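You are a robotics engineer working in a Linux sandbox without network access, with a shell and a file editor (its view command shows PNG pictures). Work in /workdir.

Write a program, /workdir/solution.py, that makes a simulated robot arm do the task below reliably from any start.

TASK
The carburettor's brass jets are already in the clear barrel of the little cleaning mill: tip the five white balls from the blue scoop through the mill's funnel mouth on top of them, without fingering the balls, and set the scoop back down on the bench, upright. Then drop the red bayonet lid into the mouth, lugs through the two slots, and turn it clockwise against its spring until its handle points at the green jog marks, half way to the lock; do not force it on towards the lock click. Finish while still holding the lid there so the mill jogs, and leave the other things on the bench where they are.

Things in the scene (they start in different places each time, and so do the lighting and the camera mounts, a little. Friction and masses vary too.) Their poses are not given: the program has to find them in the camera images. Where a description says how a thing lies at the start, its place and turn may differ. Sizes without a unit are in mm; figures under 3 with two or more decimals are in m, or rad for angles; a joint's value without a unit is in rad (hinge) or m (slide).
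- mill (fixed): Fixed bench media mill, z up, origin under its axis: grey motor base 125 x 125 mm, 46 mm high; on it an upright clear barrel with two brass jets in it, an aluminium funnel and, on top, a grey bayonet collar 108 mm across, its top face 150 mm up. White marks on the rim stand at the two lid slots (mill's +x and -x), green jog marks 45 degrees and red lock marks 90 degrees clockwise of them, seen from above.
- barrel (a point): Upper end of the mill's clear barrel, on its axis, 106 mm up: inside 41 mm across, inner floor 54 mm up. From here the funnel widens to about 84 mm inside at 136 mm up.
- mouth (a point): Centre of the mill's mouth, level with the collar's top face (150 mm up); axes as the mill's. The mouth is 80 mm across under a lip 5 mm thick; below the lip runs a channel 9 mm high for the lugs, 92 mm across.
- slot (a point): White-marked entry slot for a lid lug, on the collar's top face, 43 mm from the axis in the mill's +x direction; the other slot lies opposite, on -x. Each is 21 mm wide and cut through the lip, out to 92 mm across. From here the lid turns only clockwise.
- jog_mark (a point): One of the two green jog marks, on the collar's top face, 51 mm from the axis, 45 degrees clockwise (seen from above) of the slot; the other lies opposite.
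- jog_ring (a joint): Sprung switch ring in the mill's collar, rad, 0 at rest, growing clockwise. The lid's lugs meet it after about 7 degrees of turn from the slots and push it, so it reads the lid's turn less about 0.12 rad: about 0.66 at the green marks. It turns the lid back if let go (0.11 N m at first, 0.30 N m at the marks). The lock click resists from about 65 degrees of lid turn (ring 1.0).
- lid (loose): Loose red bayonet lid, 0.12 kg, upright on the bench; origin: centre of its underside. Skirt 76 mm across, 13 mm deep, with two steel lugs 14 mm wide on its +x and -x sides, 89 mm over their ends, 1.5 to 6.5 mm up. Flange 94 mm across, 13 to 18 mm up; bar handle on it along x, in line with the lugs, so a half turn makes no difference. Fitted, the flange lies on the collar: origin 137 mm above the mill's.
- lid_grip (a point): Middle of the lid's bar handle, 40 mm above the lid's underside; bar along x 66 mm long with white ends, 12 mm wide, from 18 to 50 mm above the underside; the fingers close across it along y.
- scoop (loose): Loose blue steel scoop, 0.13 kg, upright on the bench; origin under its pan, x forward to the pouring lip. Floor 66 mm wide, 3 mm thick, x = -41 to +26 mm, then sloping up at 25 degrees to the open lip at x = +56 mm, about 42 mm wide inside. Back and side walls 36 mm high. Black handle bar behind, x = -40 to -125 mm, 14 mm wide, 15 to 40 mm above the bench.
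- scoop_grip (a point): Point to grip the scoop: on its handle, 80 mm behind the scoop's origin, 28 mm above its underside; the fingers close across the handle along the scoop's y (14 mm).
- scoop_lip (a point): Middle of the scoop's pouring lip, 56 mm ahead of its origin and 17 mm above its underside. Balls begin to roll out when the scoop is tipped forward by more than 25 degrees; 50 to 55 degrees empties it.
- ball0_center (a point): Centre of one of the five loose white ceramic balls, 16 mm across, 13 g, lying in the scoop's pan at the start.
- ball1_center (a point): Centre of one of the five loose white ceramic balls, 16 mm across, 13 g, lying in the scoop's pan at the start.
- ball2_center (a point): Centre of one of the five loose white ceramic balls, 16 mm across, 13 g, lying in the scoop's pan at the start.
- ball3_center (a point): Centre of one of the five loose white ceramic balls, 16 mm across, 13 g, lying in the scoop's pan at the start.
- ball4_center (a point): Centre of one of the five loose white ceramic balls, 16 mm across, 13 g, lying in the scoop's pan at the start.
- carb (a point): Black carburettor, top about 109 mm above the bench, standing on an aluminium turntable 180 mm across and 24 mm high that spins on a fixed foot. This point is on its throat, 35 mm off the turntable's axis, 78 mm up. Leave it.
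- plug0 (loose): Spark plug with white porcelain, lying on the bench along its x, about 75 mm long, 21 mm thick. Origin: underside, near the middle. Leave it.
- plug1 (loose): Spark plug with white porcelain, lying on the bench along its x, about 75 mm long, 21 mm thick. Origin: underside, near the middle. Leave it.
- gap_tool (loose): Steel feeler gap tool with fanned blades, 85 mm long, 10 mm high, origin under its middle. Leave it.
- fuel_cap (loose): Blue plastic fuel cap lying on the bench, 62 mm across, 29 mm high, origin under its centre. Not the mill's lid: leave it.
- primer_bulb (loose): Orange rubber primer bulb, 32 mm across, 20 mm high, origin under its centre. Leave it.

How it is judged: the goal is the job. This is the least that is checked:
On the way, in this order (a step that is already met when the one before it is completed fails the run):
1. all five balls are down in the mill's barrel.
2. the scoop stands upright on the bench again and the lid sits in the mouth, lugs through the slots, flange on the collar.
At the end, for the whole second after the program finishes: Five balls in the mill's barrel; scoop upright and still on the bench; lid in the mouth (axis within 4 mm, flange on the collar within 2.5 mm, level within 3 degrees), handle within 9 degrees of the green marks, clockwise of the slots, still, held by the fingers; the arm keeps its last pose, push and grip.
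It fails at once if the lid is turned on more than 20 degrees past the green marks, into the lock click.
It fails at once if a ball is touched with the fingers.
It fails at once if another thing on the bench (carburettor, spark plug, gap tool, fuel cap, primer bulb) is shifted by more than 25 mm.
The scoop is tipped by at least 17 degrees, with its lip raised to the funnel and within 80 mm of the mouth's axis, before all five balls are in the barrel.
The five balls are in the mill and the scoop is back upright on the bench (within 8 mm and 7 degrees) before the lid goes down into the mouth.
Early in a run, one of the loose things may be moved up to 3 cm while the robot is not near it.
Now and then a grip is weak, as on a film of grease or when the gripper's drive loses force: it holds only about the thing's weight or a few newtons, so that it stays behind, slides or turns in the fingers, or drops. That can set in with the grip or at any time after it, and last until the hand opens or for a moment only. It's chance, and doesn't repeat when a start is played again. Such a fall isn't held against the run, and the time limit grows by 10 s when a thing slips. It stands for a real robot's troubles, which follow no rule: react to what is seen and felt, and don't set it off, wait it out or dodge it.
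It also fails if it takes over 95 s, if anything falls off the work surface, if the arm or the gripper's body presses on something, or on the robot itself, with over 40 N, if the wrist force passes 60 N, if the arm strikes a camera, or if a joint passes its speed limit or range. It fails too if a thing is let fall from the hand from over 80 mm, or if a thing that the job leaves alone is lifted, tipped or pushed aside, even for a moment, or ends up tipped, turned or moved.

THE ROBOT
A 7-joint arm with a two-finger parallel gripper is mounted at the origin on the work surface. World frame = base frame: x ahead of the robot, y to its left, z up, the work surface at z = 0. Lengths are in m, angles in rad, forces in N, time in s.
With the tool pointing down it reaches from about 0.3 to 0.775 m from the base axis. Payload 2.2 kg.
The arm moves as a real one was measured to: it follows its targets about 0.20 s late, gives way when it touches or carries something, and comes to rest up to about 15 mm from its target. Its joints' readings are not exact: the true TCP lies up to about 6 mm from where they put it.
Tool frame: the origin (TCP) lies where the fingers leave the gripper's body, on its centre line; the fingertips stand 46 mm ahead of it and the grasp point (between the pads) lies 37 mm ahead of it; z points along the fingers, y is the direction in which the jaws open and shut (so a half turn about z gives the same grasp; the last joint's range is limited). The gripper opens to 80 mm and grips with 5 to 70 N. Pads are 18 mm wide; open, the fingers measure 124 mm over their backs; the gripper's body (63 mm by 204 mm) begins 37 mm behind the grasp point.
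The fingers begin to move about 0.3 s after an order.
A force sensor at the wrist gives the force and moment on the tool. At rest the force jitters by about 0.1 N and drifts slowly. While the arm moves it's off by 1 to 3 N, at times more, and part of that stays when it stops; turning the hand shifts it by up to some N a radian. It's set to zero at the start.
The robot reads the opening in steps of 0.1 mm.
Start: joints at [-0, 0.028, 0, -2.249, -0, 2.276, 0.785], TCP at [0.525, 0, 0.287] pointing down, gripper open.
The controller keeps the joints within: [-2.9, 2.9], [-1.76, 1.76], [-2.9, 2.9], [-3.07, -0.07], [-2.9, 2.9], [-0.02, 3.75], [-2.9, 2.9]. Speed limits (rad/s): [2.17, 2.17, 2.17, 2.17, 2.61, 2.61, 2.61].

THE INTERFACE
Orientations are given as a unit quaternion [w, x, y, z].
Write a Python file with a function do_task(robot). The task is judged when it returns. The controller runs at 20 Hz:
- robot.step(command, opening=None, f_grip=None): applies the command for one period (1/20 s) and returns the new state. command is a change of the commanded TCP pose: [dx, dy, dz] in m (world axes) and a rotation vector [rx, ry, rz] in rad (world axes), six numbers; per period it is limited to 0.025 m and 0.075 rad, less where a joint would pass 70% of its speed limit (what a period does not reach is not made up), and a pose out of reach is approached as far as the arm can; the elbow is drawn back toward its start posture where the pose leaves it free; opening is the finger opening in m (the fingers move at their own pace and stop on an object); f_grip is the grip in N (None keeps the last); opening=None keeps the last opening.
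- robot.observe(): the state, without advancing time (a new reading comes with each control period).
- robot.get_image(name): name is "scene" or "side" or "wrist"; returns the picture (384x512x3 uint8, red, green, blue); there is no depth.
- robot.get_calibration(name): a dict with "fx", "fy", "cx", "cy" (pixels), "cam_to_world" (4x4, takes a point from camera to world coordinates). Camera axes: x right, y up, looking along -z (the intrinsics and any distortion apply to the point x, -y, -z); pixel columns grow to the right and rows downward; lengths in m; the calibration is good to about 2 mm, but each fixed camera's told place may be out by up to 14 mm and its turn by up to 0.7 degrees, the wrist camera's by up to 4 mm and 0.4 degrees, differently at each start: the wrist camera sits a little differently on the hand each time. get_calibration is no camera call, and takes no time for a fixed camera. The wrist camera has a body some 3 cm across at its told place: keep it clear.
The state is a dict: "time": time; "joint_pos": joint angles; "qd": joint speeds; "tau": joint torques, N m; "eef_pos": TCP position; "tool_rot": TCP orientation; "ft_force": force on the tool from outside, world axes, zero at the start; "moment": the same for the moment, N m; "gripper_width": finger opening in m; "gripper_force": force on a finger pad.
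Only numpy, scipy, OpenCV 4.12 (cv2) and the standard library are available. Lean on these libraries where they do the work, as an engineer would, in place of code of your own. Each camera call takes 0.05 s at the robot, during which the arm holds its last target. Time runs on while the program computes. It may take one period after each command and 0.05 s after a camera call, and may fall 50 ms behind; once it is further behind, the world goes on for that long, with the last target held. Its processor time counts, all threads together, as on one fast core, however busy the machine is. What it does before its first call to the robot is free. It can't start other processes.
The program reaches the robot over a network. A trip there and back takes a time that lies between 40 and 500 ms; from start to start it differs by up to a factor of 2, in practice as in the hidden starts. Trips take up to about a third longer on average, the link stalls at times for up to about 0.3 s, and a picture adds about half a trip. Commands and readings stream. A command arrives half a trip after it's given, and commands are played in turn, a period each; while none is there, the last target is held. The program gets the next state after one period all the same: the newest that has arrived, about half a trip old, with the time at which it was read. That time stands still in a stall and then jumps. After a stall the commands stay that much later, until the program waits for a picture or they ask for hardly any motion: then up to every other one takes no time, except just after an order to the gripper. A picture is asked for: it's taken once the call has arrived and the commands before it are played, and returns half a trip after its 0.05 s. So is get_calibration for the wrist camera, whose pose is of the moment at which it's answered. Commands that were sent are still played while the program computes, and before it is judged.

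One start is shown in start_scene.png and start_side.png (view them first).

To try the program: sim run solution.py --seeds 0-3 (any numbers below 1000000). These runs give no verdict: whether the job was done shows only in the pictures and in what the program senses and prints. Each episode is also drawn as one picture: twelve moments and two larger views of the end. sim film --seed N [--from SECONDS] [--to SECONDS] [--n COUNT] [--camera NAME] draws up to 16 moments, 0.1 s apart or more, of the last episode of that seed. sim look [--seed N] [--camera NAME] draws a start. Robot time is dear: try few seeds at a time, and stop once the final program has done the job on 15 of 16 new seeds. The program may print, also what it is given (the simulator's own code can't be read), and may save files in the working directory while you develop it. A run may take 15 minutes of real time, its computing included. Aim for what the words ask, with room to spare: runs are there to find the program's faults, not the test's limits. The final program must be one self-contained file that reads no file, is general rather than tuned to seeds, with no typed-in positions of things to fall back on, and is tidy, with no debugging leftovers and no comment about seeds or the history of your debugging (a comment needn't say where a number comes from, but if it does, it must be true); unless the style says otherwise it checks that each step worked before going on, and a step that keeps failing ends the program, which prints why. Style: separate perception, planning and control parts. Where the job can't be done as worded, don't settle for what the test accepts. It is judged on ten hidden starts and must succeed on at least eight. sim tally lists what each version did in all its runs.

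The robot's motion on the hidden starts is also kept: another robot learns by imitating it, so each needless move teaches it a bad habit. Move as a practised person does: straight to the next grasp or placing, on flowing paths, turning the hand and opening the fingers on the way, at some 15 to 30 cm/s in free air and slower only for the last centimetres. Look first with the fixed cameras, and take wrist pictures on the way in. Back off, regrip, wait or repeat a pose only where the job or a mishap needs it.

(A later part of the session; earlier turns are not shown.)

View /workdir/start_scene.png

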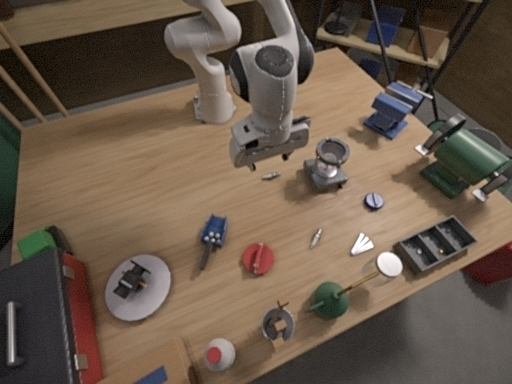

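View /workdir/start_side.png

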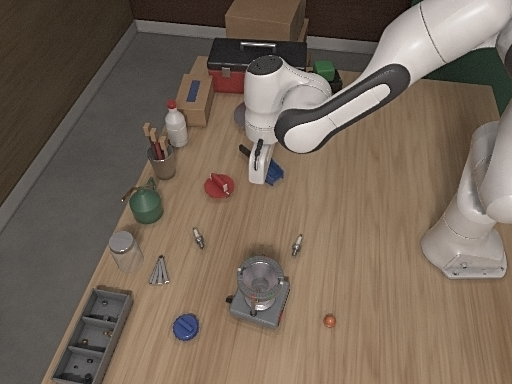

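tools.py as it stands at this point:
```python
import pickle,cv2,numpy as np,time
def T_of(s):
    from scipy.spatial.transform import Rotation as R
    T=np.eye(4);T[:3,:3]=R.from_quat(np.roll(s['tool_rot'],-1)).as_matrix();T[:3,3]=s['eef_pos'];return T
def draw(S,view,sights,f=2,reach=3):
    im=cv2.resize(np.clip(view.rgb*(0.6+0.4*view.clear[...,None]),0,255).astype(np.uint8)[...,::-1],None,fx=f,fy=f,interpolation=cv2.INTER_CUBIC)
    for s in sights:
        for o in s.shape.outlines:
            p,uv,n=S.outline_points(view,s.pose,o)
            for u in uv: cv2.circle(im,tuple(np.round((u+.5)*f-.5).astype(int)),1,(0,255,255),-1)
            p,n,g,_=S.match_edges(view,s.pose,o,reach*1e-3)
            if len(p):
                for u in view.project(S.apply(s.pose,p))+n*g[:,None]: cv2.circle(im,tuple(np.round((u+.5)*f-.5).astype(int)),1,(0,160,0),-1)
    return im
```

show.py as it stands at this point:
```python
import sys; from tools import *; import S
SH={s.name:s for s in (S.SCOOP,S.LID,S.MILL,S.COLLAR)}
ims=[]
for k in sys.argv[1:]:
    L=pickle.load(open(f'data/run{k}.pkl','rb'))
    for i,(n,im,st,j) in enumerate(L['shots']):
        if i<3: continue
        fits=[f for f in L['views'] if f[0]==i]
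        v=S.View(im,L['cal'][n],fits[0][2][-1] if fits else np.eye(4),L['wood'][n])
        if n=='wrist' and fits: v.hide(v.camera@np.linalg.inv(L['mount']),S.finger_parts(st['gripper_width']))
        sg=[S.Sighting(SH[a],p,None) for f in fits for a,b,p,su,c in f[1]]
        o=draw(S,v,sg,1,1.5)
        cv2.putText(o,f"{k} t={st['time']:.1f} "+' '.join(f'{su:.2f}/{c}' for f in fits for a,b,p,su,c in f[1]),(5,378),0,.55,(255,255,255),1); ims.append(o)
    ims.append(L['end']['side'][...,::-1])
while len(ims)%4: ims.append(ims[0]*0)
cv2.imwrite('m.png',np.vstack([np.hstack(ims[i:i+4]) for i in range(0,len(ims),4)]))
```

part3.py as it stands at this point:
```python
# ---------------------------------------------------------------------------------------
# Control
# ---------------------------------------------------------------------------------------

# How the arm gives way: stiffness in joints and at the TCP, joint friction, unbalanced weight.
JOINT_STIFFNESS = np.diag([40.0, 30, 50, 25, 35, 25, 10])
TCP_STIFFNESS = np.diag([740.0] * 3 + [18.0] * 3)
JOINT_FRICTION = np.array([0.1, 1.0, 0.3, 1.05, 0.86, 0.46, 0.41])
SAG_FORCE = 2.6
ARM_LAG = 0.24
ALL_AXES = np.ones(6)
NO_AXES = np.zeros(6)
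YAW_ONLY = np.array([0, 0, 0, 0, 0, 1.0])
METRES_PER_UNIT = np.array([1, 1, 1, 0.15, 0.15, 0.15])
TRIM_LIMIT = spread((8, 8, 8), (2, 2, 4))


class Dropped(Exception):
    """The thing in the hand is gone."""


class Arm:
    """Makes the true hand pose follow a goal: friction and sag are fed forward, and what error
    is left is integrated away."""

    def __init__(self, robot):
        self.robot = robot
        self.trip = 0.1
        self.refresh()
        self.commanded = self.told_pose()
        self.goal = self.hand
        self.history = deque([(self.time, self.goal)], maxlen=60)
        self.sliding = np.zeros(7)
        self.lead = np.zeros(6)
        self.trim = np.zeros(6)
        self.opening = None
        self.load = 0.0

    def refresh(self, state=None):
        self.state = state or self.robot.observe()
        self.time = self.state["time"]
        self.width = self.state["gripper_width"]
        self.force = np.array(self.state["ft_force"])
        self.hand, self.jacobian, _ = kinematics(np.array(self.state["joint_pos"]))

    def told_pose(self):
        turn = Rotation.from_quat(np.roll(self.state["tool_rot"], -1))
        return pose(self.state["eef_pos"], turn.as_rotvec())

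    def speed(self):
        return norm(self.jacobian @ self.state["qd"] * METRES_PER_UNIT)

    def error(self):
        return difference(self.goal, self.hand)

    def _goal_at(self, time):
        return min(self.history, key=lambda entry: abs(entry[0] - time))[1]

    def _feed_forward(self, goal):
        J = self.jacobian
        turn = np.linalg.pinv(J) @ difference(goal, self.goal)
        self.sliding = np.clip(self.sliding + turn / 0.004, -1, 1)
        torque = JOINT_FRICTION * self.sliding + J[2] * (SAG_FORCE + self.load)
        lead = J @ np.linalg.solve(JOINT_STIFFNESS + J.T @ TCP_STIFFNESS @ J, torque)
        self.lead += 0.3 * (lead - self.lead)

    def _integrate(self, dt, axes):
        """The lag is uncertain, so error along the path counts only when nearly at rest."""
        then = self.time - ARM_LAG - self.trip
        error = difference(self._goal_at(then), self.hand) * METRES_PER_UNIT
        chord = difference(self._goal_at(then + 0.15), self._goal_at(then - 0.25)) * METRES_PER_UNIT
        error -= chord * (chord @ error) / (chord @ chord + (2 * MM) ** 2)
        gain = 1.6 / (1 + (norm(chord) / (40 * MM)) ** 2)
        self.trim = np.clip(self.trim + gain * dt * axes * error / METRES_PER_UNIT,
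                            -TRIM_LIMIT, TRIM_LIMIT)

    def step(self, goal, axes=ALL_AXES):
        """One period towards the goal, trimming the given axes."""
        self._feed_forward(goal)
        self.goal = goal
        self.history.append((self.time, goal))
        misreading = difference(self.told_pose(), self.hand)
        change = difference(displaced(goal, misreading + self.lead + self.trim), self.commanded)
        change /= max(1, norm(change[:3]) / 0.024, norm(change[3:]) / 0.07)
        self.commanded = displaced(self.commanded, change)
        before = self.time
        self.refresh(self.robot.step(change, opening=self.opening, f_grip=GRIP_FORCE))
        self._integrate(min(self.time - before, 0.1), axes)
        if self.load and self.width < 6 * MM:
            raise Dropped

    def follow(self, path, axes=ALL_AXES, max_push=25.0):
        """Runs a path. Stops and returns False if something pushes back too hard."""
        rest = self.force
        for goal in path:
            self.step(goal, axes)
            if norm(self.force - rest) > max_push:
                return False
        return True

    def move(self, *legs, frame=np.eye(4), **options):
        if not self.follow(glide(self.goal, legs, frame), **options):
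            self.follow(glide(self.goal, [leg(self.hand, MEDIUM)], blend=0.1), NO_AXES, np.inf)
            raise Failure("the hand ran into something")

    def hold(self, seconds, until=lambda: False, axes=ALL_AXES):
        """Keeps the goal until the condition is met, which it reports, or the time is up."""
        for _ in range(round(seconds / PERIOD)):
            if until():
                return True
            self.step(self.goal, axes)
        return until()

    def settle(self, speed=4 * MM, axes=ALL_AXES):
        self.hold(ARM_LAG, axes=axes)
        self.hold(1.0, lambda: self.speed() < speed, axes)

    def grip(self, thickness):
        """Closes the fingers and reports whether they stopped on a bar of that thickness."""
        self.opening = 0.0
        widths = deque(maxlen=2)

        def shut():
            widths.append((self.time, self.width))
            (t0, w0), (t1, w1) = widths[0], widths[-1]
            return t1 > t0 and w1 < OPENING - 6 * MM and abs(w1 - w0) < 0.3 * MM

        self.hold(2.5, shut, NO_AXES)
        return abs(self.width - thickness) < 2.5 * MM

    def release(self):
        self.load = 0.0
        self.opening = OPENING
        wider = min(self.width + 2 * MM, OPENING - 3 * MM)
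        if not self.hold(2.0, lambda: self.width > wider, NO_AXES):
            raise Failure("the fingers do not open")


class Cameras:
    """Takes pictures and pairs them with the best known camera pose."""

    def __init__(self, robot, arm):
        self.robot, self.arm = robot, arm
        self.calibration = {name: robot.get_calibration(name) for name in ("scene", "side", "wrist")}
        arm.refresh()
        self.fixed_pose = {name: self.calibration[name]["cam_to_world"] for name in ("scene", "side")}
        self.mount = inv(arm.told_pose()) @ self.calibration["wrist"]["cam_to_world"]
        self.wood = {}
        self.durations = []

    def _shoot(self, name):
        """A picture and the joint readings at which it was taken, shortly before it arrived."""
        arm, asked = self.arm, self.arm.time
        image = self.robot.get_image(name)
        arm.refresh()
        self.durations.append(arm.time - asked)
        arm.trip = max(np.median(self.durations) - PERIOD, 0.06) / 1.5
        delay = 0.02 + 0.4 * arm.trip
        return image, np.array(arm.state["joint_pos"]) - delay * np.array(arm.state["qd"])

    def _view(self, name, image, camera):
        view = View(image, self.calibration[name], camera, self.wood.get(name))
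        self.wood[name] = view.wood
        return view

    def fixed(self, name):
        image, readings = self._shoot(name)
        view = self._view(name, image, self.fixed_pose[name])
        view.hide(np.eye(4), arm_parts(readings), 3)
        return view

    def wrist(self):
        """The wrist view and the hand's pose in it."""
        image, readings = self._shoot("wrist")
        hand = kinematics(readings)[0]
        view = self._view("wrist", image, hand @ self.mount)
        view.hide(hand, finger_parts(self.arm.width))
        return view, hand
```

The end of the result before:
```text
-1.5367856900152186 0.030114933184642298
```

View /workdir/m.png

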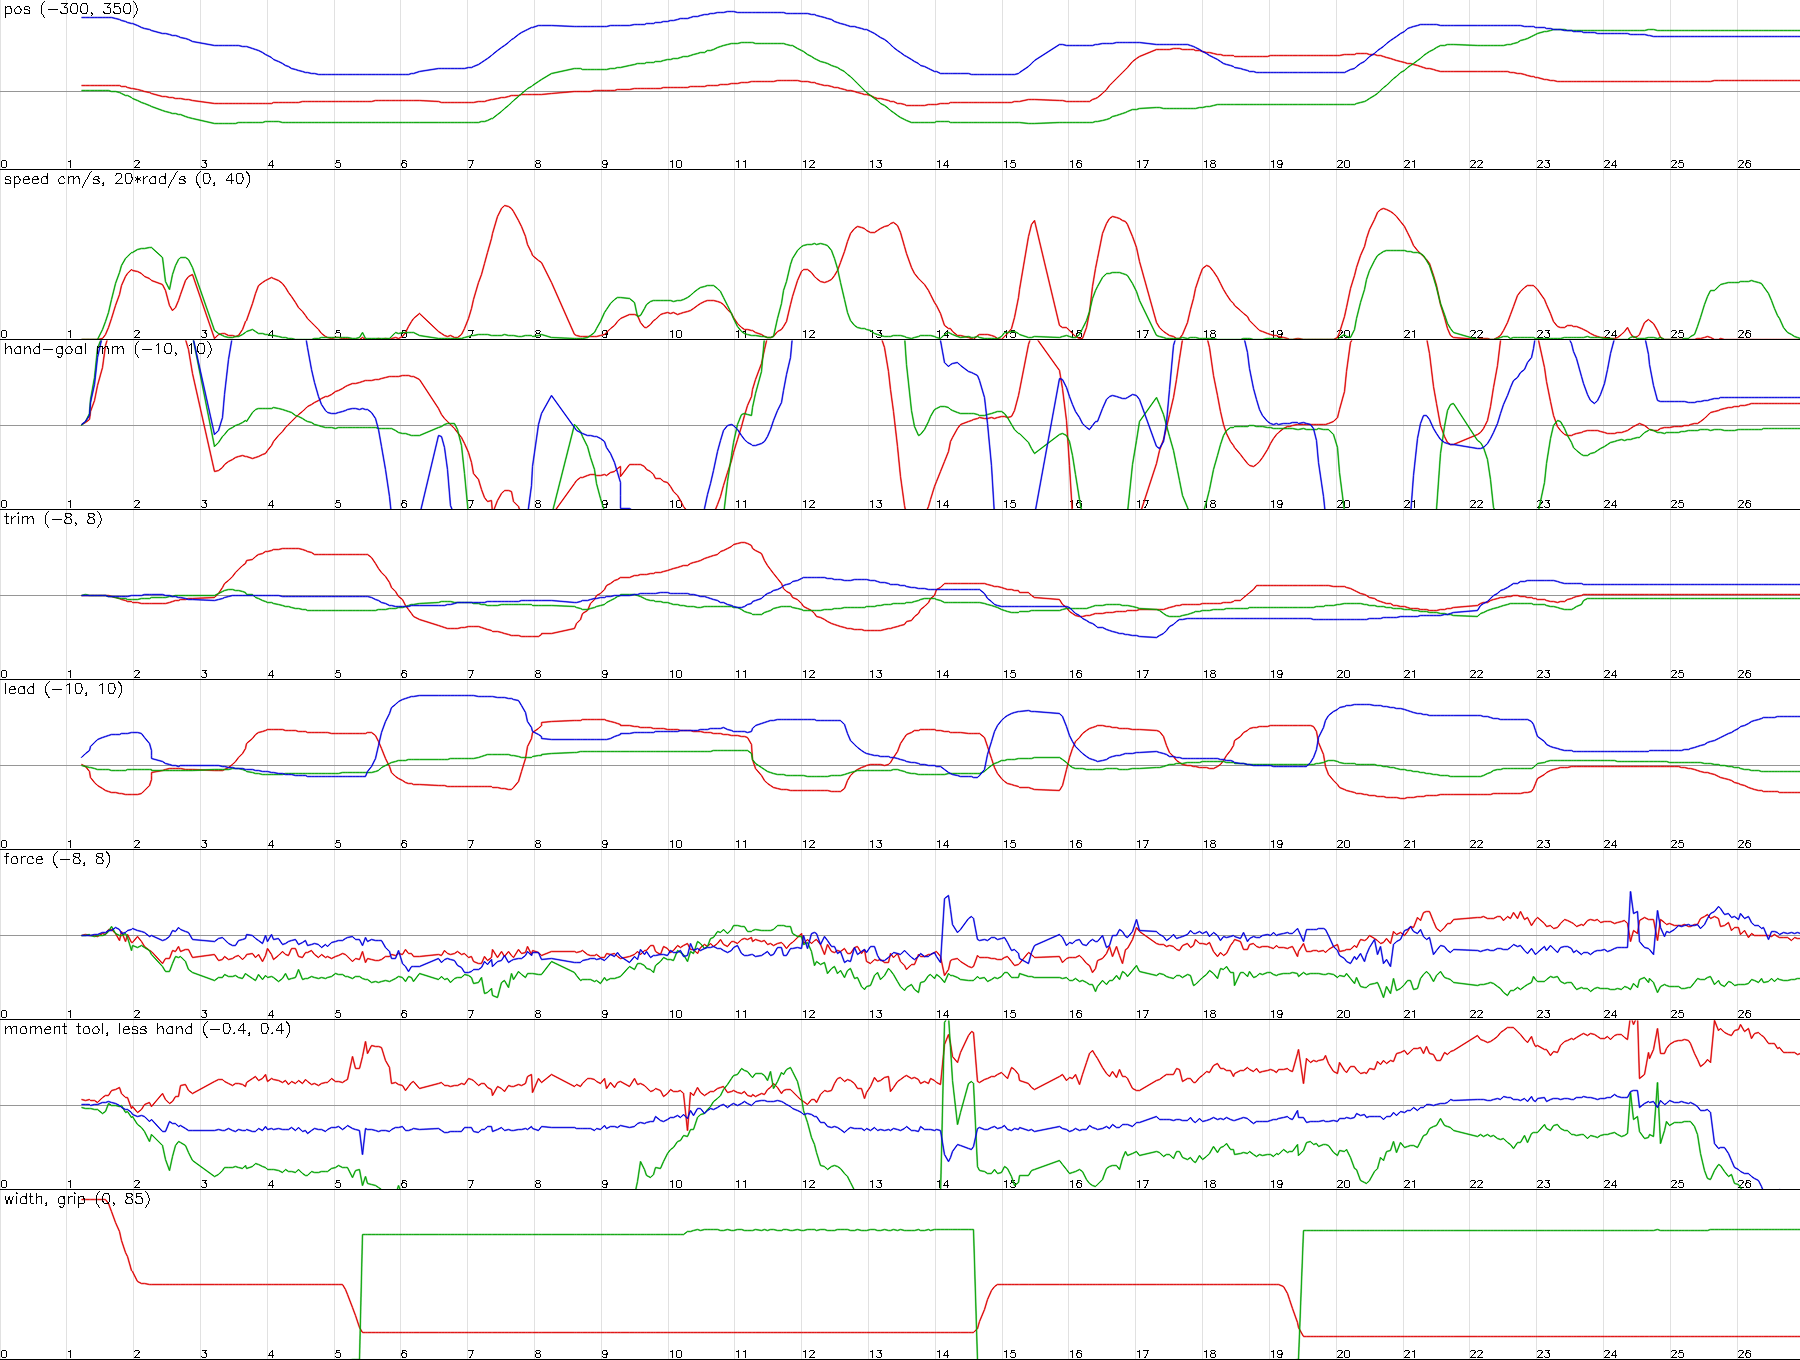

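```bash
cd /workdir; cat > t11.py <<'E'
from tools import *; import S
from scipy.optimize import least_squares
from scipy.spatial.transform import Rotation as R
np.set_printoptions(precision=3,suppress=True,linewidth=220)
# segments: (commands as told poses, states)
segs=[]
for f in ['555','554','493']:
    D=pickle.load(open(f'data/c{f}.pkl','rb')); a=0
    for im,st,n in D['moving']:
        segs.append(([c for c,s in D['log'][a:n]],[s for c,s in D['log'][a:n]],D['log'][a-1][1] if a else None,[s for c,s in D['log'][n:n+10]])); a=n+10
P=pickle.load(open('data/p886376.pkl','rb'))['log']
for a in (0,38,80):
    b={0:38,38:80,80:118}[a]; T0=T_of(P[0][1]); cs=[]
    for p,s in P[a:b]: T=T0.copy();T[:3,3]=p;cs.append(T)
    segs.append((cs,[s for p,s in P[a:b]],None,[]))
W=np.array([1e3]*3+[150]*3); rows=[]
for cs,ss,prev,post in segs:
    t=np.array([s['time'] for s in ss]); off=t-np.arange(len(t))*.05
    if off.max()-off.min()>.075: continue
    ss=ss+post; t=np.array([s['time'] for s in ss]); k=np.r_[True,np.diff(t)>.01]; ss=[s for s,x in zip(ss,k) if x]; t=t[k]
    Q=np.array([s['joint_pos'] for s in ss]);V=np.array([s['qd'] for s in ss]);A=np.gradient(V,t,axis=0)
    Js=np.array([S.kinematics(q-S.JOINT_OFFSETS)[1] for q in Q]); X=np.array([T_of(s) for s in ss])
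    C=np.array(cs); tc=np.median(off)+np.arange(len(cs))*.05
    E=np.array([[S.difference(c,x) for c in C] for x in X])
    rows.append((t,tc,E,Js,V,A))
print(len(rows))
Kq=np.array([40,30,50,25,35,25,10.])
def res(x,det=False):
    out=[]
    for i,(t,tc,E,J,V,A) in enumerate(rows):
        u=np.clip((t-x[34+i]-tc[0])/.05,0,len(tc)-1.001); k=u.astype(int); f=(u-k)[:,None]; r=np.arange(len(t))
        e=E[r,k]*(1-f)+E[r,k+1]*f
        Jt=J.transpose(0,2,1); K=np.diag(Kq)+Jt@np.diag([x[7]*100]*3+[x[8]]*3)@J
        v=np.einsum('nij,nj->ni',J,V); a=np.einsum('nij,nj->ni',J,A)
        tau=x[:7]*np.tanh(V/.01)+J[:,2]*x[9]+x[10:17]*V+np.einsum('nij,nj->ni',Jt,v*([x[17]]*3+[x[18]]*3)+a*([x[19]]*3+[0]*3))+x[20:27]*A+x[27:34]*np.tanh(V/.15)
        m=np.einsum('nij,nj->ni',J,np.linalg.solve(K,tau[...,None])[...,0])
        ok=(np.abs(V[:,[1,3,5]])>.015).all(1)
        out.append(((m-e)*W)[ok])
    out=np.vstack(out)
    return out if det else np.r_[out.ravel(),x[27:34]*PW]
for PW in (1e4,1):
  x0=np.r_[.1,1,.3,1,.86,.46,.41,7.4,18,2.6,[4,6,5,5,3,2,1],37,2,1,np.ones(7)*.2,np.zeros(7),np.ones(len(rows))*.15]
  s=least_squares(res,x0,loss='soft_l1');x=s.x
  print('fric',x[:7],'K',x[7:10],'\nD',x[10:19],'\nM',x[19:27],'\nf2',x[27:34],'\ndelay',x[34:],'\n',res(x,1).std(0),np.median(abs(res(x,1)),0))
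E
python3 t11.py
```

```text
29
fric [0.407 0.84  0.538 0.734 1.075 0.662 0.554] K [ 2.569 19.024  0.843] 
D [6.402 5.442 6.437 5.36  2.413 1.487 0.833 6.964 2.102] 
M [ 1.279  0.624  0.231  1.49   0.026 -0.275 -0.086 -0.009] 
f2 [ 0. -0. -0.  0.  0. -0.  0.] 
delay [0.212 0.202 0.232 0.227 0.211 0.231 0.218 0.291 0.243 0.224 0.288 0.245 0.237 0.242 0.241 0.234 0.245 0.235 1.686 0.296 0.25  0.243 0.227 0.231 0.231 0.242 0.242 0.213 0.202] 
 [1.333 1.199 1.086 1.093 0.629 1.07 ] [1.258 0.944 0.697 0.593 0.542 0.408]
fric [-0.012  0.817  0.508  0.404  0.889  0.846  0.428] K [ 2.197 17.697  0.755] 
D [ 4.158  5.392 10.188  4.745  2.066  1.846  0.78   5.045  2.026] 
M [ 1.182  0.474  0.226  1.237  0.015 -0.254 -0.078 -0.012] 
f2 [ 1.113 -0.034 -0.728  0.576  0.374 -0.329  0.149] 
delay [ 0.212  0.199  0.23   0.224  0.213  0.229  0.216 -3.151  0.243  0.221  0.287  0.244  0.234  0.244  0.238  0.231  0.244  0.232 -3.173  0.293  0.249  0.24   0.227  0.228  0.228  0.239  0.235  0.209  0.199] 
 [1.328 1.437 1.049 1.083 0.641 1.074] [1.257 0.929 0.719 0.61  0.491 0.431]
```

```bash
cd /workdir; cat > ident.py <<'E'
from tools import *; import S
from scipy.optimize import least_squares
from scipy.interpolate import interp1d
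np.set_printoptions(precision=3,suppress=True,linewidth=220)
segs=[]
for f in ['555','554']:
    D=pickle.load(open(f'data/c{f}.pkl','rb')); a=0
    for im,st,n in D['moving']:
        if a: segs.append(([D['log'][a-1][0]]+[c for c,s in D['log'][a:n]],[s for c,s in D['log'][a:n]],[st]+[s for c,s in D['log'][n:n+10]],0,True))
        a=n+10
for k in (0,5):
    L=pickle.load(open(f'data/run{k}.pkl','rb')); G=L['log']; cuts=sorted({s[3] for s in L['shots']})
    for i,(a,b) in enumerate(zip(cuts,cuts[1:])):
        if i==3: b=a+min(b-a,70)
        if i==5: pass
        if i==6: b=a+38
        if i in (1,5): b=a+ (38 if i==1 else 40)
        cs=[S.displaced(g[1],g[2]+g[3]) for g in G[max(a-1,0):b]]
        if a==0: cs=[cs[0]]+cs
        segs.append((cs,[g[0] for g in G[a:b]],[],G[a][5],False))
dt=.0125; N=240; rows=[]
for cs,ss,post,load,told in segs:
    t=np.array([s['time'] for s in ss]); off=t-np.arange(len(t))*.05
    if off.max()-off.min()>.075: continue
    ss=ss+post; t=np.array([s['time'] for s in ss]); k=np.r_[True,np.diff(t)>.005]; ss=[s for s,x in zip(ss,k) if x]; t=t[k]
    Q=np.array([s['joint_pos'] for s in ss]);V=np.array([s['qd'] for s in ss])
    from scipy.interpolate import CubicHermiteSpline
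    sp=CubicHermiteSpline(t,Q,V); tt=np.minimum(t[0]+np.arange(N+1)*dt,t[-1]); q=sp(tt); valid=tt<t[-1]
    KK=[S.kinematics(x-(S.JOINT_OFFSETS if told else 0)) for x in q]
    C=np.array(cs); from scipy.spatial.transform import Rotation as R
    E=np.array([np.c_[C[:,:3,3]-k[0][:3,3],R.from_matrix(C[:,:3,:3]@k[0][:3,:3].T).as_rotvec()] for k in KK])
    E=np.concatenate([E,np.repeat(E[:,-1:],130-E.shape[1],1)],1)
    rows.append((tt-np.median(off)+.05,E,np.array([k[1] for k in KK]),q,V[0],valid,load))
tt,E,J,Q,V0,valid,load=[np.array(x) for x in zip(*rows)]; n=len(rows); print(n)
Jp=np.linalg.pinv(J); Jt=J.swapaxes(2,3); Kq=np.diag([40,30,50,25,35,25,10.]); W=np.array([1e3]*3+[150]*3); I=np.eye(7); r=np.arange(n)
JJp=Jt[...,:3]@J[:,:,:3]; JJr=Jt[...,3:]@J[:,:,3:]; NN=I-Jp@J
def sim(x,delay):
    p=np.exp(x); fr=p[:7]; K=Kq+p[7]*JJp+p[8]*JJr; D=np.diag(p[10:17])+p[17]*JJp+p[18]*JJr; M=np.diag(p[20:27])+p[19]*JJp
    q=Q[:,0].copy(); v=V0.copy(); out=np.zeros((n,N,6))
    for i in range(N):
        u=np.clip((tt[:,i]-delay)/.05,0,128.9); k=u.astype(int); f=(u-k)[:,None]; e=E[r,i,k]*(1-f)+E[r,i,k+1]*f
        d=q-Q[:,i]; out[:,i]=(J[:,i]@d[...,None])[...,0]
        tau=(K[:,i]@((Jp[:,i]@e[...,None])-d[...,None]))[...,0]-J[:,i,2]*(p[9]+load[:,None])
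        vn=(NN[:,i]@((Q[:,i+1]-Q[:,i])/dt)[...,None]); tau+=(D[:,i]@vn)[...,0]
        A=M[:,i]/dt+D[:,i]; b=(M[:,i]@v[...,None])/dt+tau[...,None]
        for _ in range(3): v=np.linalg.solve(A+I*(fr/np.sqrt(v**2+p[27]**2))[:,None],b)[...,0]
        q=q+v*dt
    return (out*W*valid[:,:N,None])[:,::4]
x0=np.log(np.r_[.4,1,.4,1,.86,.46,.41,600,17,2.6,[4,6,5,5,3,2,1],37,2,2,[.7,.5,.4,.5,.1,.1,.08],.001]); dl=np.ones(n)*.17; x=x0.copy()
def res(z): return np.r_[sim(z[:28],z[28:]).ravel(),(z[:28]-x0)*2]
def jac(z):
    r0=res(z); Jm=np.zeros((len(r0),len(z)))
    for k in range(28): y=z.copy();y[k]+=1e-3;Jm[:,k]=(res(y)-r0)/1e-3
    y=z.copy();y[28:]+=1e-3; d=((res(y)-r0)/1e-3)[:-28].reshape(n,-1); m=d.shape[1]
    for k in range(n): Jm[k*m:(k+1)*m,28+k]=d[k]
    return Jm
s=least_squares(res,np.r_[x,dl],jac,loss='soft_l1',max_nfev=25,x_scale=np.r_[np.ones(28),np.ones(n)*.05]); p=np.exp(s.x[:28])
print('fric',p[:7],'K,sag',p[7:10],'\nD',p[10:19],'\nM',p[19:27],'eps',p[27],'\ndelay',s.x[28:]); o=sim(s.x[:28],s.x[28:]); print(o.std((0,1)),o.std((1,2)))
np.save('data/model.npy',p)
E
time OMP_NUM_THREADS=1 python3 ident.py
```

```text
26
fric [0.552 1.116 0.624 0.918 1.017 0.699 0.425] K,sag [396.052  17.984   1.428] 
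D [ 4.986  6.639  8.054  6.014  4.322  2.411  1.691 38.182  2.352] 
M [3.524 0.92  0.776 0.387 0.152 0.012 0.011 0.008] eps 0.0012916650445221932 
delay [0.173 0.168 0.199 0.194 0.17  0.182 0.177 0.206 0.189 0.23  0.213 0.204 0.198 0.19  0.196 0.195 0.199 0.173 0.163 0.177 0.205 0.171 0.204 0.171 0.188 0.183]
[1.205 0.976 0.621 0.611 0.556 0.656] [0.746 1.026 0.876 1.205 0.717 0.73  0.398 0.828 1.182 1.099 0.983 1.466 0.763 0.671 0.583 0.728 0.665 0.634 0.207 1.27  0.489 0.758 0.587 0.792 0.598 0.542]

real	0m45.048s
user	0m44.056s
sys	0m0.847s
```

```bash
cd /workdir; python3 - <<'E'
s=open('part3.py').read()
a=s.index("# How the arm gives way"); b=s.index("ALL_AXES =")
s=s[:a]+'''# The arm as a spring, a damper and a mass, in its joints and at the TCP; fitted to its motion.
STIFFNESS = np.diag([40.0, 30, 50, 25, 35, 25, 10]), np.diag([400.0] * 3 + [18.0] * 3)
DAMPING = np.diag([5.0, 6.6, 8.0, 6.0, 4.3, 2.4, 1.7]), np.diag([38.0] * 3 + [2.35] * 3)
INERTIA = np.diag([0.9, 0.8, 0.4, 0.15, 0.01, 0.01, 0.01]), np.diag([3.5] * 3 + [0.0] * 3)
JOINT_FRICTION = np.array([0.55, 1.1, 0.62, 0.92, 1.0, 0.7, 0.43])
SAG_FORCE = 1.4
JOINT_SPEEDS = 0.6 * np.array([2.17] * 4 + [2.61] * 3)
RESPONSE_TIME = 0.13
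DEAD_TIME = 0.08
'''+s[b:]
s=s.replace("TRIM_LIMIT = spread((8, 8, 8), (2, 2, 4))","TRIM_LIMIT = spread((12, 12, 12), (2, 2, 4))")
s=s.replace('''    """Makes the true hand pose follow a goal: friction and sag are fed forward, and what error
    is left is integrated away."""''','''    """Makes the true hand pose follow a goal with the same short lag in every direction: the
    arm's friction, damping and inertia are fed forward, and the rest is integrated away."""''')
s=s.replace('''        self.goal = self.hand
        self.history = deque([(self.time, self.goal)], maxlen=60)
''','''        self.goal = self.expected = self.hand
        self.history = deque([(self.time, self.hand)], maxlen=40)
        self.rates = np.zeros(7)
''').replace("        self.lead = np.zeros(6)\n","        self.friction = np.zeros(7)\n")
a=s.index("    def _goal_at"); b=s.index("    def follow")
s=s[:a]+'''    def _expected_at(self, time):
        return min(self.history, key=lambda entry: abs(entry[0] - time))[1]

    def _advance(self, dt):
        """Moves the expected pose on towards the goal; returns the joint rates that takes."""
        change = difference(self.goal, self.expected) * (1 - np.exp(-dt / RESPONSE_TIME))
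        self.expected = displaced(self.expected, change)
        return np.linalg.pinv(self.jacobian) @ change / dt

    def _lead(self):
        """How far ahead of the expected pose the command must be for the arm to keep to it."""
        J = self.jacobian
        stiffness, damping, inertia = (joints + J.T @ tcp @ J
                                       for joints, tcp in (STIFFNESS, DAMPING, INERTIA))
        rates = self._advance(PERIOD)
        self.sliding = np.clip(self.sliding + rates * PERIOD / 0.004, -1, 1)
        weight = J[2] * (SAG_FORCE + self.load)
        self.friction += 0.4 * (JOINT_FRICTION * self.sliding + weight - self.friction)
        torque = self.friction + damping @ rates + inertia @ (rates - self.rates) / PERIOD
        self.rates = rates
        return J @ np.linalg.solve(stiffness, torque)

    def _integrate(self, dt, axes):
        """The delay is uncertain, so error along the path counts only when nearly at rest."""
        then = self.time - DEAD_TIME - self.trip
        error = difference(self._expected_at(then), self.hand) * METRES_PER_UNIT
        chord = METRES_PER_UNIT * difference(self._expected_at(then + 0.15),
                                             self._expected_at(then - 0.2))
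        error -= chord * (chord @ error) / (chord @ chord + (2 * MM) ** 2)
        gain = 1.5 / (1 + (norm(chord) / (25 * MM)) ** 2)
        self.trim = np.clip(self.trim + gain * dt * axes * error / METRES_PER_UNIT,
                            -TRIM_LIMIT, TRIM_LIMIT)

    def catch_up(self):
        """After a pause in the commands, in which the arm went on towards its last one."""
        before = self.time
        self.refresh()
        self._advance(max(self.time - before, PERIOD))
        self.rates = np.zeros(7)
        self.history.append((self.time - DEAD_TIME - self.trip, self.expected))

    def step(self, goal, axes=ALL_AXES):
        """One period towards the goal, trimming the given axes."""
        self.goal = goal
        self.lead = offset = self._lead() + self.trim + difference(self.told_pose(), self.hand)
        self.history.append((self.time, self.expected))
        change = difference(displaced(self.expected, offset), self.commanded)
        joint_share = np.abs(np.linalg.pinv(self.jacobian) @ change) / (JOINT_SPEEDS * PERIOD)
        change /= max(1, norm(change[:3]) / 0.024, norm(change[3:]) / 0.072, joint_share.max())
        self.commanded = displaced(self.commanded, change)
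        before = self.time
        self.refresh(self.robot.step(change, opening=self.opening, f_grip=GRIP_FORCE))
        self._integrate(min(self.time - before, 0.1), axes)
        if self.load and self.width < 6 * MM:
            raise Dropped

'''+s[b:]
s=s.replace("self.hold(ARM_LAG, axes=axes)","self.hold(DEAD_TIME + self.trip, axes=axes)")
s=s.replace("        arm.refresh()\n        self.durations","        arm.catch_up()\n        self.durations")
open('part3.py','w').write(s)
E
cat > mock.py <<'E'
import sys; from tools import *
src=''.join(open(f'part{i}.py').read() for i in range(4))
for r in sys.argv[1:]: a,b=r.split('=>'); assert a in src; src=src.replace(a,b)
import types; S=types.ModuleType('S'); sys.modules['S']=S; exec(src,S.__dict__)
from scipy.spatial.transform import Rotation as R
np.set_printoptions(precision=1,suppress=True,linewidth=220)
class Mock:
    def __init__(s,p,lat):
        s.p=p; s.q=np.array([0,.028,0,-2.249,0,2.276,.785]); s.q0=s.q.copy(); s.v=np.zeros(7); s.qc=s.q.copy(); s.C=s.fk(s.q)[0]; s.t=0; s.queue=[s.qc.copy()]*lat; s.qa=s.qc.copy(); s.H=[]
    def fk(s,q): return S.kinematics(q-S.JOINT_OFFSETS)
    def observe(s):
        T=s.fk(s.q)[0]; return dict(time=s.t,joint_pos=s.q.copy(),qd=s.v.copy(),eef_pos=T[:3,3],tool_rot=np.roll(R.from_matrix(T[:3,:3]).as_quat(),1),ft_force=np.zeros(3),gripper_width=.038)
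    def step(s,c,opening=None,f_grip=None):
        s.C=S.displaced(s.C,np.array(c))
        for _ in range(2):
            T,J,_=s.fk(s.qc); P=np.linalg.pinv(J); s.qc=s.qc+P@S.difference(s.C,T)+.02*(np.eye(7)-P@J)@(s.q0-s.qc)
        s.queue.append(s.qc.copy()); old=s.qa; s.qa=s.queue.pop(0); p=s.p; J=s.fk(s.q)[1]; A=J[:3].T@J[:3]; B=J[3:].T@J[3:]
        K=np.diag([40,30,50,25,35,25,10.])+p[7]*A+p[8]*B; D=np.diag(p[10:17])+p[17]*A+p[18]*B; M=np.diag(p[20:27])+p[19]*A; dt=.0125
        for i in range(4):
            b=M@s.v/dt+K@(old+(s.qa-old)*(i+.5)/4-s.q)-J[2]*p[9]
            for _ in range(3): s.v=np.linalg.solve(M/dt+D+np.diag(p[:7]/np.sqrt(s.v**2+p[27]**2)),b)
            s.q=s.q+s.v*dt
        s.t+=.05; s.H.append(S.kinematics(s.q)[0]); return s.observe()
rng=np.random.default_rng(0); out=[]
for k in range(16):
    m=Mock(np.load('data/model.npy')*np.exp(rng.normal(0,.1,28)),rng.integers(2,5)); arm=S.Arm(m)
    lid=S.upright((rng.uniform(.5,.7),rng.uniform(-.2,.05),0),rng.uniform(-1.3,1.3)); mill=S.upright((rng.uniform(.46,.56),rng.uniform(.14,.26),0),rng.uniform(-.4,.4)); g=S.hand_on(S.LID_GRIP); leg=S.leg; raised=S.raised; MM=1e-3
    def pause(n=5):
        for _ in range(n): m.step(np.zeros(6))
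        arm.catch_up()
    arm.move(leg(raised(lid@g,.11),.28)); pause(); lid[:2,3]+=rng.normal(0,.008,2); T=lid@g
    arm.move(leg(raised(T,.04),.16),leg(raised(T,.015),.1),leg(T,.05)); arm.hold(.5,axes=S.NO_AXES); e1=S.difference(m.H[-1],T)*1e3
    seat=S.seat_for(mill,arm.goal,g); look=S.viewpoint(seat,lid,g); fr=np.linalg.inv(g); ab=raised(lid,.05)
    arm.move(leg(ab,.16),leg(S.clear_of_mill(ab,look,mill,S.ring(47,[0],12)),.28),leg(look,.2),frame=fr); arm.settle(.015); pause(); n=len(m.H); t0=m.t
    arm.move(leg(raised(seat,.034),.12),leg(raised(seat,.022),.05),leg(raised(seat,.012),.025),leg(raised(seat,-.004),.04),frame=fr); arm.hold(.4)
    E=np.array([S.difference(h@fr,seat)*1e3 for h in m.H[n:]]); i=np.argmax(E[:,2]<13.3)
    out.append(np.r_[e1[:3],E[i],i*.05])
print(np.array(out)); print('rms',np.sqrt(np.mean(np.square(out),0)).round(2).tolist())
E
python3 mock.py; python3 mock.py 'gain = 1.5=>gain = 0.01' | tail -1;  python3 mock.py 'gain = 1.5=>gain = 2.5' | tail -1; python3 mock.py '/ 0.004=>/ 0.0015' | tail -1
```

```text
[[-0.1  0.5 -0.2  1.6  1.1 12.7 -1.6  4.3  2.5  1.6]
 [ 0.7  0.3 -0.4  0.8  0.1 13.1  1.4  4.6 -2.1  1.6]
 [ 0.5  0.3  0.5  4.1  0.6 12.7 -0.4  2.6  0.2  1.5]
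 [ 0.2 -0.5 -0.9  2.2  1.2 12.7  0.3  3.3 -6.2  1.6]
 [ 0.2  0.3 -0.3  1.7  0.5 13.2 -1.3  3.   0.1  1.6]
 [ 0.1 -0.1 -0.5  2.7  1.3 11.9  1.2  1.5 -3.4  1.7]
 [ 0.4  1.1 -0.2  1.2  0.3 12.3  0.2  5.8 -1.1  1.6]
 [ 0.   0.4 -0.5  4.7  1.6 12.4 -1.1  1.5 -5.1  1.6]
 [ 0.2  0.2 -0.3  1.6 -0.1 13.1 -1.9  3.3  0.3  1.6]
 [ 1.   1.2 -0.4  2.5  0.9 12.7 -0.9  1.8 -3.2  1.6]
 [ 0.8 -0.7 -0.1  2.6  1.2 12.5 -0.9 -1.  -6.6  1.6]
 [-0.3  0.5  0.6  1.  -0.3 12.1 -3.6  2.  -0.8  1.7]
 [ 0.  -0.3 -0.1  1.9  1.  13.2  0.2  1.1  0.3  1.6]
 [ 1.1 -1.7 -0.3  1.4  1.7 11.8 -0.6  5.8 -0.5  1.7]
 [ 1.  -0.1 -0.2  0.6 -0.3 12.  -2.4  2.4  0.   1.7]
 [ 0.5  0.9 -0.3  1.5  1.  11.7 -0.5  3.4 -0.8  1.6]]
rms [0.57, 0.71, 0.42, 2.28, 0.96, 12.52, 1.45, 3.3, 2.98, 1.59]
rms [0.6, 0.63, 0.37, 1.28, 1.79, 12.4, 1.26, 2.94, 1.77, 1.61]
rms [0.98, 0.76, 0.51, 2.9, 1.09, 12.26, 3.68, 4.45, 3.16, 1.59]
rms [0.52, 0.6, 0.42, 2.1, 0.71, 12.44, 1.48, 2.79, 2.66, 1.59]
```

```bash
cd /workdir; sed -i 's/^    out.append/    if "V" in __import__("os").environ and k in (3,7): print(np.c_[E,np.array(m.X[n:])*1e3][::2]);print()\n    out.append/; s/s.t+=.05; /s.t+=.05; s.X=getattr(s,"X",[])+[np.r_[arm.trim[:3],(arm.expected@np.linalg.inv(g))[:3,3]-mill[:3,3]-[0,0,.137],arm.sliding*1e-3]]; /' mock.py; V=1 python3 mock.py | head -50
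```

```text
[[-55.7 -29.7  44.8  -6.5  -2.6   9.4  -0.6   0.4  -0.1 -54.5 -30.5  45.    1.   -1.    1.   -1.   -0.9   1.   -1. ]
 [-55.7 -29.7  44.8  -6.4  -3.    9.5  -0.4   0.2  -0.1 -54.  -30.3  44.9   1.   -0.6   1.   -0.5  -0.9   1.   -0.9]
 [-55.7 -29.8  44.9  -6.3  -3.3   9.6  -0.2  -0.   -0.1 -51.9 -29.   44.5   1.    1.    1.    1.   -1.    0.8  -0.6]
 [-55.7 -29.7  44.9  -6.2  -3.7   9.9   0.   -0.2  -0.1 -47.1 -26.4  43.5   1.    1.    1.    1.   -1.    0.5   0.3]
 [-55.1 -29.4  45.1  -5.4  -5.2   9.9   0.1  -0.4  -0.  -39.7 -22.2  42.    1.    1.    1.    1.   -1.    0.    1. ]
 [-51.2 -27.3  45.2  -2.7  -6.9   9.8   0.2  -0.6  -0.1 -30.8 -17.3  40.2   1.    1.    1.    1.   -1.   -0.6   1. ]
 [-42.3 -22.2  44.3   2.7  -8.3   9.    0.3  -0.7  -0.1 -21.4 -12.   38.2   1.    1.    1.    1.   -1.   -1.    1. ]
 [-31.2 -16.1  41.9   5.8  -8.7   4.    0.3  -0.7  -0.2 -13.   -7.3  35.7   1.    1.    1.    1.   -1.   -1.    1. ]
 [-20.8 -10.6  39.1   4.7  -2.5  -0.2   0.3  -0.8  -0.3  -6.8  -3.8  32.6   1.    1.    0.9   1.   -1.   -0.6   1. ]
 [-11.8  -5.8  36.2   3.2   3.4  -2.9   0.3  -0.8  -0.3  -3.2  -1.8  28.8   1.    1.    0.8   1.   -1.    0.6   1. ]
 [ -5.4  -2.1  32.6   2.3   6.6  -4.4   0.3  -0.8  -0.4  -1.5  -0.8  25.    1.    1.    0.6   1.   -1.    1.    1. ]
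 [ -2.7  -0.2  28.6   0.4  10.   -5.1   0.2  -0.9  -0.5  -0.7  -0.4  21.6   1.    1.    0.5   1.   -1.    1.    1. ]
 [ -2.2   0.2  24.8  -2.1  13.   -5.6   0.2  -1.1  -0.6  -0.3  -0.2  18.7   1.    1.    0.4   0.9  -1.    1.    1. ]
 [ -0.9   0.6  21.6  -1.4  10.   -6.2   0.1  -1.2  -0.7  -0.1  -0.1  15.8   1.    1.    0.3   0.7  -1.    1.    1. ]
 [  0.4   0.9  18.7  -0.4   6.8  -6.4   0.   -1.4  -0.7  -0.1  -0.   12.8   1.    1.    0.2   0.3  -1.    1.    1. ]
 [  1.4   1.   15.8   0.1   4.6  -6.4  -0.1  -1.5  -0.7  -0.   -0.    9.4   1.    1.    0.1  -0.1  -1.    1.    1. ]
 [  2.2   1.2  12.7   0.3   3.3  -6.2  -0.4  -1.6  -0.7  -0.   -0.    5.8   1.    1.   -0.1  -0.5  -1.    1.    1. ]
 [  2.8   1.3   9.2   0.2   2.4  -5.8  -0.7  -1.8  -0.8  -0.   -0.    2.3   1.    1.   -0.2  -0.9  -1.    1.    1. ]
 [  2.9   1.1   5.1   0.1   1.2  -5.3  -1.1  -1.9  -0.8  -0.   -0.   -0.5   1.    1.   -0.3  -1.   -1.    1.    1. ]
 [  2.2   0.5   0.9  -0.2   0.1  -4.8  -1.4  -2.1  -0.8  -0.   -0.   -2.3   1.    1.   -0.4  -1.   -1.    1.    1. ]
 [  1.1  -0.3  -2.6  -0.8  -0.8  -4.3  -1.7  -2.1  -0.8  -0.   -0.   -3.2   1.    1.   -0.5  -1.   -1.    1.    1. ]
 [  0.   -0.9  -4.6  -1.4  -1.6  -4.   -1.8  -2.1  -0.8  -0.   -0.   -3.6   1.    1.   -0.5  -1.   -1.    1.    1. ]
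 [ -0.6  -1.2  -5.7  -1.9  -2.3  -3.7  -1.8  -1.9  -0.7  -0.   -0.   -3.8   1.    1.   -0.5  -1.   -1.    1.    1. ]
 [ -0.9  -1.3  -6.2  -2.4  -2.8  -3.3  -1.6  -1.8  -0.5  -0.   -0.   -3.9   1.    1.   -0.5  -1.   -1.    1.    1. ]
 [ -1.   -1.3  -6.5  -2.8  -3.2  -2.9  -1.5  -1.6  -0.2  -0.   -0.   -4.    1.    1.   -0.5  -1.   -1.    1.    1. ]]

[[-46.8 -45.3  45.1  -5.8   0.1   7.2   1.6   0.4   0.2 -42.8 -45.5  45.    1.   -0.4   1.    0.3  -0.7  -1.   -1. ]
 [-46.4 -45.3  45.4  -5.8  -0.6   7.2   2.2   0.4   0.2 -42.4 -45.1  44.9   1.    0.    1.    0.7  -0.8  -1.   -0.8]
 [-46.2 -45.4  45.5  -6.   -0.8   7.2   2.7   0.2   0.1 -40.8 -43.3  44.5   1.    1.    1.    1.   -1.   -1.   -0.1]
 [-45.9 -45.1  45.9  -6.   -1.5   7.8   3.1  -0.    0.1 -37.  -39.3  43.5   1.    1.    1.    1.   -1.   -1.    1. ]
 [-44.1 -43.7  46.6  -5.2  -3.4   9.5   3.3  -0.3  -0.1 -31.2 -33.1  42.    1.    1.    1.    1.   -1.   -1.    1. ]
 [-39.3 -39.8  46.3  -3.7  -3.   11.4   3.5  -0.5  -0.2 -24.2 -25.7  40.2   1.    1.    1.    1.   -1.   -1.    1. ]
 [-31.9 -33.2  44.4  -1.9  -0.7   5.8   3.5  -0.5  -0.4 -16.9 -17.9  38.2   1.    1.    1.    1.   -1.   -1.    1. ]
 [-23.1 -25.4  41.5  -1.    1.9   0.7   3.5  -0.6  -0.5 -10.2 -10.8  35.7   1.    1.    1.    1.   -1.   -0.9   1. ]
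 [-14.3 -17.5  38.4  -0.4   4.1  -2.9   3.5  -0.5  -0.5  -5.4  -5.7  32.6   1.    1.    1.    1.   -1.   -0.2   1. ]
 [ -6.7 -10.2  35.2   0.    5.5  -5.1   3.4  -0.5  -0.6  -2.5  -2.7  28.8   1.    1.    1.    1.   -1.    1.    1. ]
 [ -1.5  -4.9  31.8  -0.5   6.9  -6.2   3.3  -0.4  -0.6  -1.2  -1.2  25.    1.    1.    1.    1.   -1.    1.    1. ]
 [  0.4  -2.1  28.   -2.8  10.4  -6.7   3.   -0.3  -0.8  -0.5  -0.6  21.6   1.    1.    1.    1.   -1.    1.    1. ]
 [  1.1  -0.9  24.3  -4.1  10.6  -6.9   2.7  -0.3  -0.9  -0.3  -0.3  18.7   1.    1.    0.9   0.9  -1.    1.    1. ]
 [  2.3  -0.1  21.1  -3.5   7.2  -6.9   2.4  -0.3  -1.   -0.1  -0.1  15.8   1.    1.    0.9   0.6  -1.    1.    1. ]
 [  3.4   0.5  18.3  -2.6   4.3  -6.6   1.9  -0.4  -1.1  -0.1  -0.1  12.8   1.    1.    0.8   0.3  -1.    1.    1. ]
 [  4.2   1.1  15.5  -1.8   2.5  -5.9   1.4  -0.5  -1.1  -0.   -0.    9.4   1.    1.    0.7  -0.2  -1.    1.    1. ]
 [  4.7   1.6  12.4  -1.1   1.5  -5.1   0.9  -0.7  -1.1  -0.   -0.    5.8   1.    1.    0.6  -0.6  -1.    1.    1. ]
 [  5.1   2.1   9.   -0.5   1.1  -4.3   0.2  -0.9  -1.1  -0.   -0.    2.3   1.    1.    0.5  -1.   -1.    1.    1. ]
 [  5.1   2.3   5.1   0.1   0.5  -3.6  -0.4  -1.2  -1.1  -0.   -0.   -0.5   1.    1.    0.4  -1.   -1.    1.    1. ]
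 [  4.1   2.1   0.9   0.3  -0.1  -2.9  -1.   -1.5  -1.1  -0.   -0.   -2.3   1.    1.    0.3  -1.   -1.    1.    1. ]
 [  2.6   1.4  -2.7   0.2  -0.4  -2.6  -1.5  -1.7  -1.1  -0.   -0.   -3.2   1.    1.    0.3  -1.   -1.    1.    1. ]
 [  1.3   0.7  -4.8  -0.2  -0.8  -2.4  -1.8  -1.9  -1.1  -0.   -0.   -3.6   1.    1.    0.3  -1.   -1.    1.    1. ]
 [  0.5   0.3  -6.   -0.3  -1.2  -2.4  -2.   -2.   -1.1  -0.   -0.   -3.8   1.    1.    0.3  -1.   -1.    1.    1. ]
 [  0.1   0.1  -6.7  -0.5  -1.6  -2.3  -2.   -2.   -0.8  -0.   -0.   -3.9   1.    1.    0.2  -1.   -1.    1.    1. ]
```

```bash
cd /workdir; python3 - <<'E'
s=open('part3.py').read()
s=s.replace('''        gain = 1.5 / (1 + (norm(chord) / (25 * MM)) ** 2)
        self.trim = np.clip(self.trim + gain * dt * axes * error / METRES_PER_UNIT,
                            -TRIM_LIMIT, TRIM_LIMIT)
''','''        error *= axes / METRES_PER_UNIT / (1 + (norm(chord) / (25 * MM)) ** 2)
        self.trim = np.clip(self.trim + KI * dt * error, -TRIM_LIMIT, TRIM_LIMIT)
        self.miss += 0.5 * (error - self.miss)
        self.sliding += KS * dt * np.linalg.pinv(self.jacobian) @ error / SLIP
''').replace("/ 0.004, -1, 1)","/ SLIP, -1, 1)").replace("self._lead() + self.trim","self._lead() + self.trim + KP * self.miss").replace("        self.trim = np.zeros(6)\n","        self.trim = np.zeros(6)\n        self.miss = np.zeros(6)\n").replace("JOINT_FRICTION * self.sliding","FS * JOINT_FRICTION * self.sliding")
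s=s.replace("ALL_AXES = ","KI, KS, KP, SLIP, FS = 0.3, 1.5, 0.7, 0.004, 1.0\nALL_AXES = ",1)
open('part3.py','w').write(s)
E
export OMP_NUM_THREADS=1; t(){ echo "$1 $(python3 mock.py "0.3, 1.5, 0.7, 0.004, 1.0=>$1" | tail -1)"; }; export -f t
printf '%s\n' 0.3,1.5,0.7,.004,1 0.3,1.5,0,.004,1 0.3,0,.7,.004,1 0.3,3,.7,.004,1 0.3,1.5,1.3,.004,1 0,1.5,.7,.004,1 .8,1.5,.7,.004,1 0.3,1.5,0.7,.004,.85 0.3,1.5,0.7,.002,1 0.3,.7,0.7,.002,1 0.3,3,1.3,.008,1 .3,1.5,2,.004,.9 | xargs -P4 -I{} bash -c 't {}'
```

```text
0.3,1.5,0.7,.004,1 rms [0.76, 0.52, 0.41, 2.08, 1.25, 12.45, 0.96, 1.3, 1.82, 1.6]
0.3,0,.7,.004,1 rms [0.74, 0.61, 0.41, 2.06, 1.38, 12.55, 1.02, 1.31, 1.88, 1.6]
0.3,1.5,0,.004,1 rms [0.52, 0.44, 0.36, 1.43, 1.42, 12.45, 1.49, 2.68, 2.07, 1.6]
0.3,3,.7,.004,1 rms [0.79, 0.59, 0.39, 1.92, 1.1, 12.36, 0.92, 1.5, 1.79, 1.6]
0.3,1.5,1.3,.004,1 rms [1.27, 0.65, 0.46, 2.5, 1.04, 12.34, 1.11, 2.53, 2.5, 1.6]
.8,1.5,.7,.004,1 rms [0.87, 0.63, 0.42, 2.31, 1.13, 12.37, 1.05, 1.5, 2.08, 1.6]
0,1.5,.7,.004,1 rms [0.73, 0.45, 0.41, 1.99, 1.32, 12.49, 0.83, 1.38, 1.42, 1.6]
0.3,1.5,0.7,.004,.85 rms [0.43, 0.47, 0.63, 1.28, 0.82, 12.36, 1.61, 1.46, 1.37, 1.63]
0.3,1.5,0.7,.002,1 rms [0.72, 0.62, 0.39, 1.74, 0.98, 12.48, 0.86, 1.33, 1.87, 1.59]
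0.3,.7,0.7,.002,1 rms [0.7, 0.48, 0.4, 1.88, 1.07, 12.31, 0.92, 1.21, 1.81, 1.6]
0.3,3,1.3,.008,1 rms [1.19, 0.66, 0.43, 2.93, 1.25, 12.37, 1.55, 3.49, 2.62, 1.6]
.3,1.5,2,.004,.9 rms [1.59, 0.7, 0.37, 3.13, 1.01, 12.27, 3.4, 8.3, 3.29, 1.6]
```

```bash
cd /workdir; export OMP_NUM_THREADS=1; t(){ IFS=: read a b c <<< "$1"; echo "$1 $(python3 mock.py "0.3, 1.5, 0.7, 0.004, 1.0=>$a" "+ damping @=>+ $b * damping @" "+ inertia @=>+ $c * inertia @"| tail -1)"; }; export -f t
printf '%s\n' .3,1.5,.7,.002,.85:1:1 .3,1.5,.7,.002,.75:1:1 .3,1.5,.3,.002,.85:1:1 .3,3,.3,.002,.85:1:1 .3,1.5,.3,.002,.9:.85:1 .3,1.5,.7,.002,.9:.85:1 .3,1.5,.3,.002,.85:1:1.8 .3,1.5,.3,.002,.9:.85:1.8 .3,1.5,.7,.002,.8:.9:1.5 .3,1.5,0,.002,.85:.9:1.5 .8,1.5,.4,.002,.8:.9:1.5 .3,1.5,.4,.001,.85:.9:1.5 | xargs -P4 -I{} bash -c 't {}'
```

```text
.3,1.5,.7,.002,.75:1:1 rms [0.55, 0.47, 1.09, 0.7, 0.48, 12.64, 1.92, 1.58, 1.31, 1.63]
.3,1.5,.3,.002,.85:1:1 rms [0.49, 0.44, 0.69, 0.82, 0.65, 12.33, 1.6, 2.37, 1.62, 1.62]
.3,3,.3,.002,.85:1:1 rms [0.5, 0.54, 0.75, 0.76, 0.56, 12.46, 1.4, 2.25, 1.52, 1.62]
.3,1.5,.7,.002,.85:1:1 rms [0.39, 0.52, 0.64, 1.16, 0.63, 12.32, 1.35, 1.21, 1.4, 1.62]
.3,1.5,.3,.002,.9:.85:1 rms [0.44, 0.44, 0.52, 0.51, 0.56, 12.36, 1.33, 1.84, 1.56, 1.63]
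.3,1.5,.7,.002,.9:.85:1 rms [0.43, 0.53, 0.48, 0.79, 0.56, 12.38, 1.12, 0.98, 1.36, 1.63]
.3,1.5,.3,.002,.85:1:1.8 rms [0.72, 0.43, 0.97, 0.68, 0.55, 12.32, 1.74, 1.7, 1.45, 1.62]
.3,1.5,.3,.002,.9:.85:1.8 rms [0.59, 0.46, 0.75, 0.89, 0.53, 12.32, 1.48, 1.3, 1.41, 1.63]
.8,1.5,.4,.002,.8:.9:1.5 rms [0.54, 0.55, 0.91, 0.69, 0.48, 12.52, 1.85, 1.23, 1.3, 1.63]
.3,1.5,0,.002,.85:.9:1.5 rms [0.76, 0.38, 0.92, 0.93, 0.47, 12.35, 2.12, 2.65, 1.77, 1.63]
.3,1.5,.7,.002,.8:.9:1.5 rms [0.66, 0.49, 1.07, 0.53, 0.49, 12.59, 1.93, 0.95, 1.19, 1.63]
.3,1.5,.4,.001,.85:.9:1.5 rms [0.64, 0.51, 0.9, 0.55, 0.48, 12.33, 1.37, 1.36, 1.39, 1.63]
```

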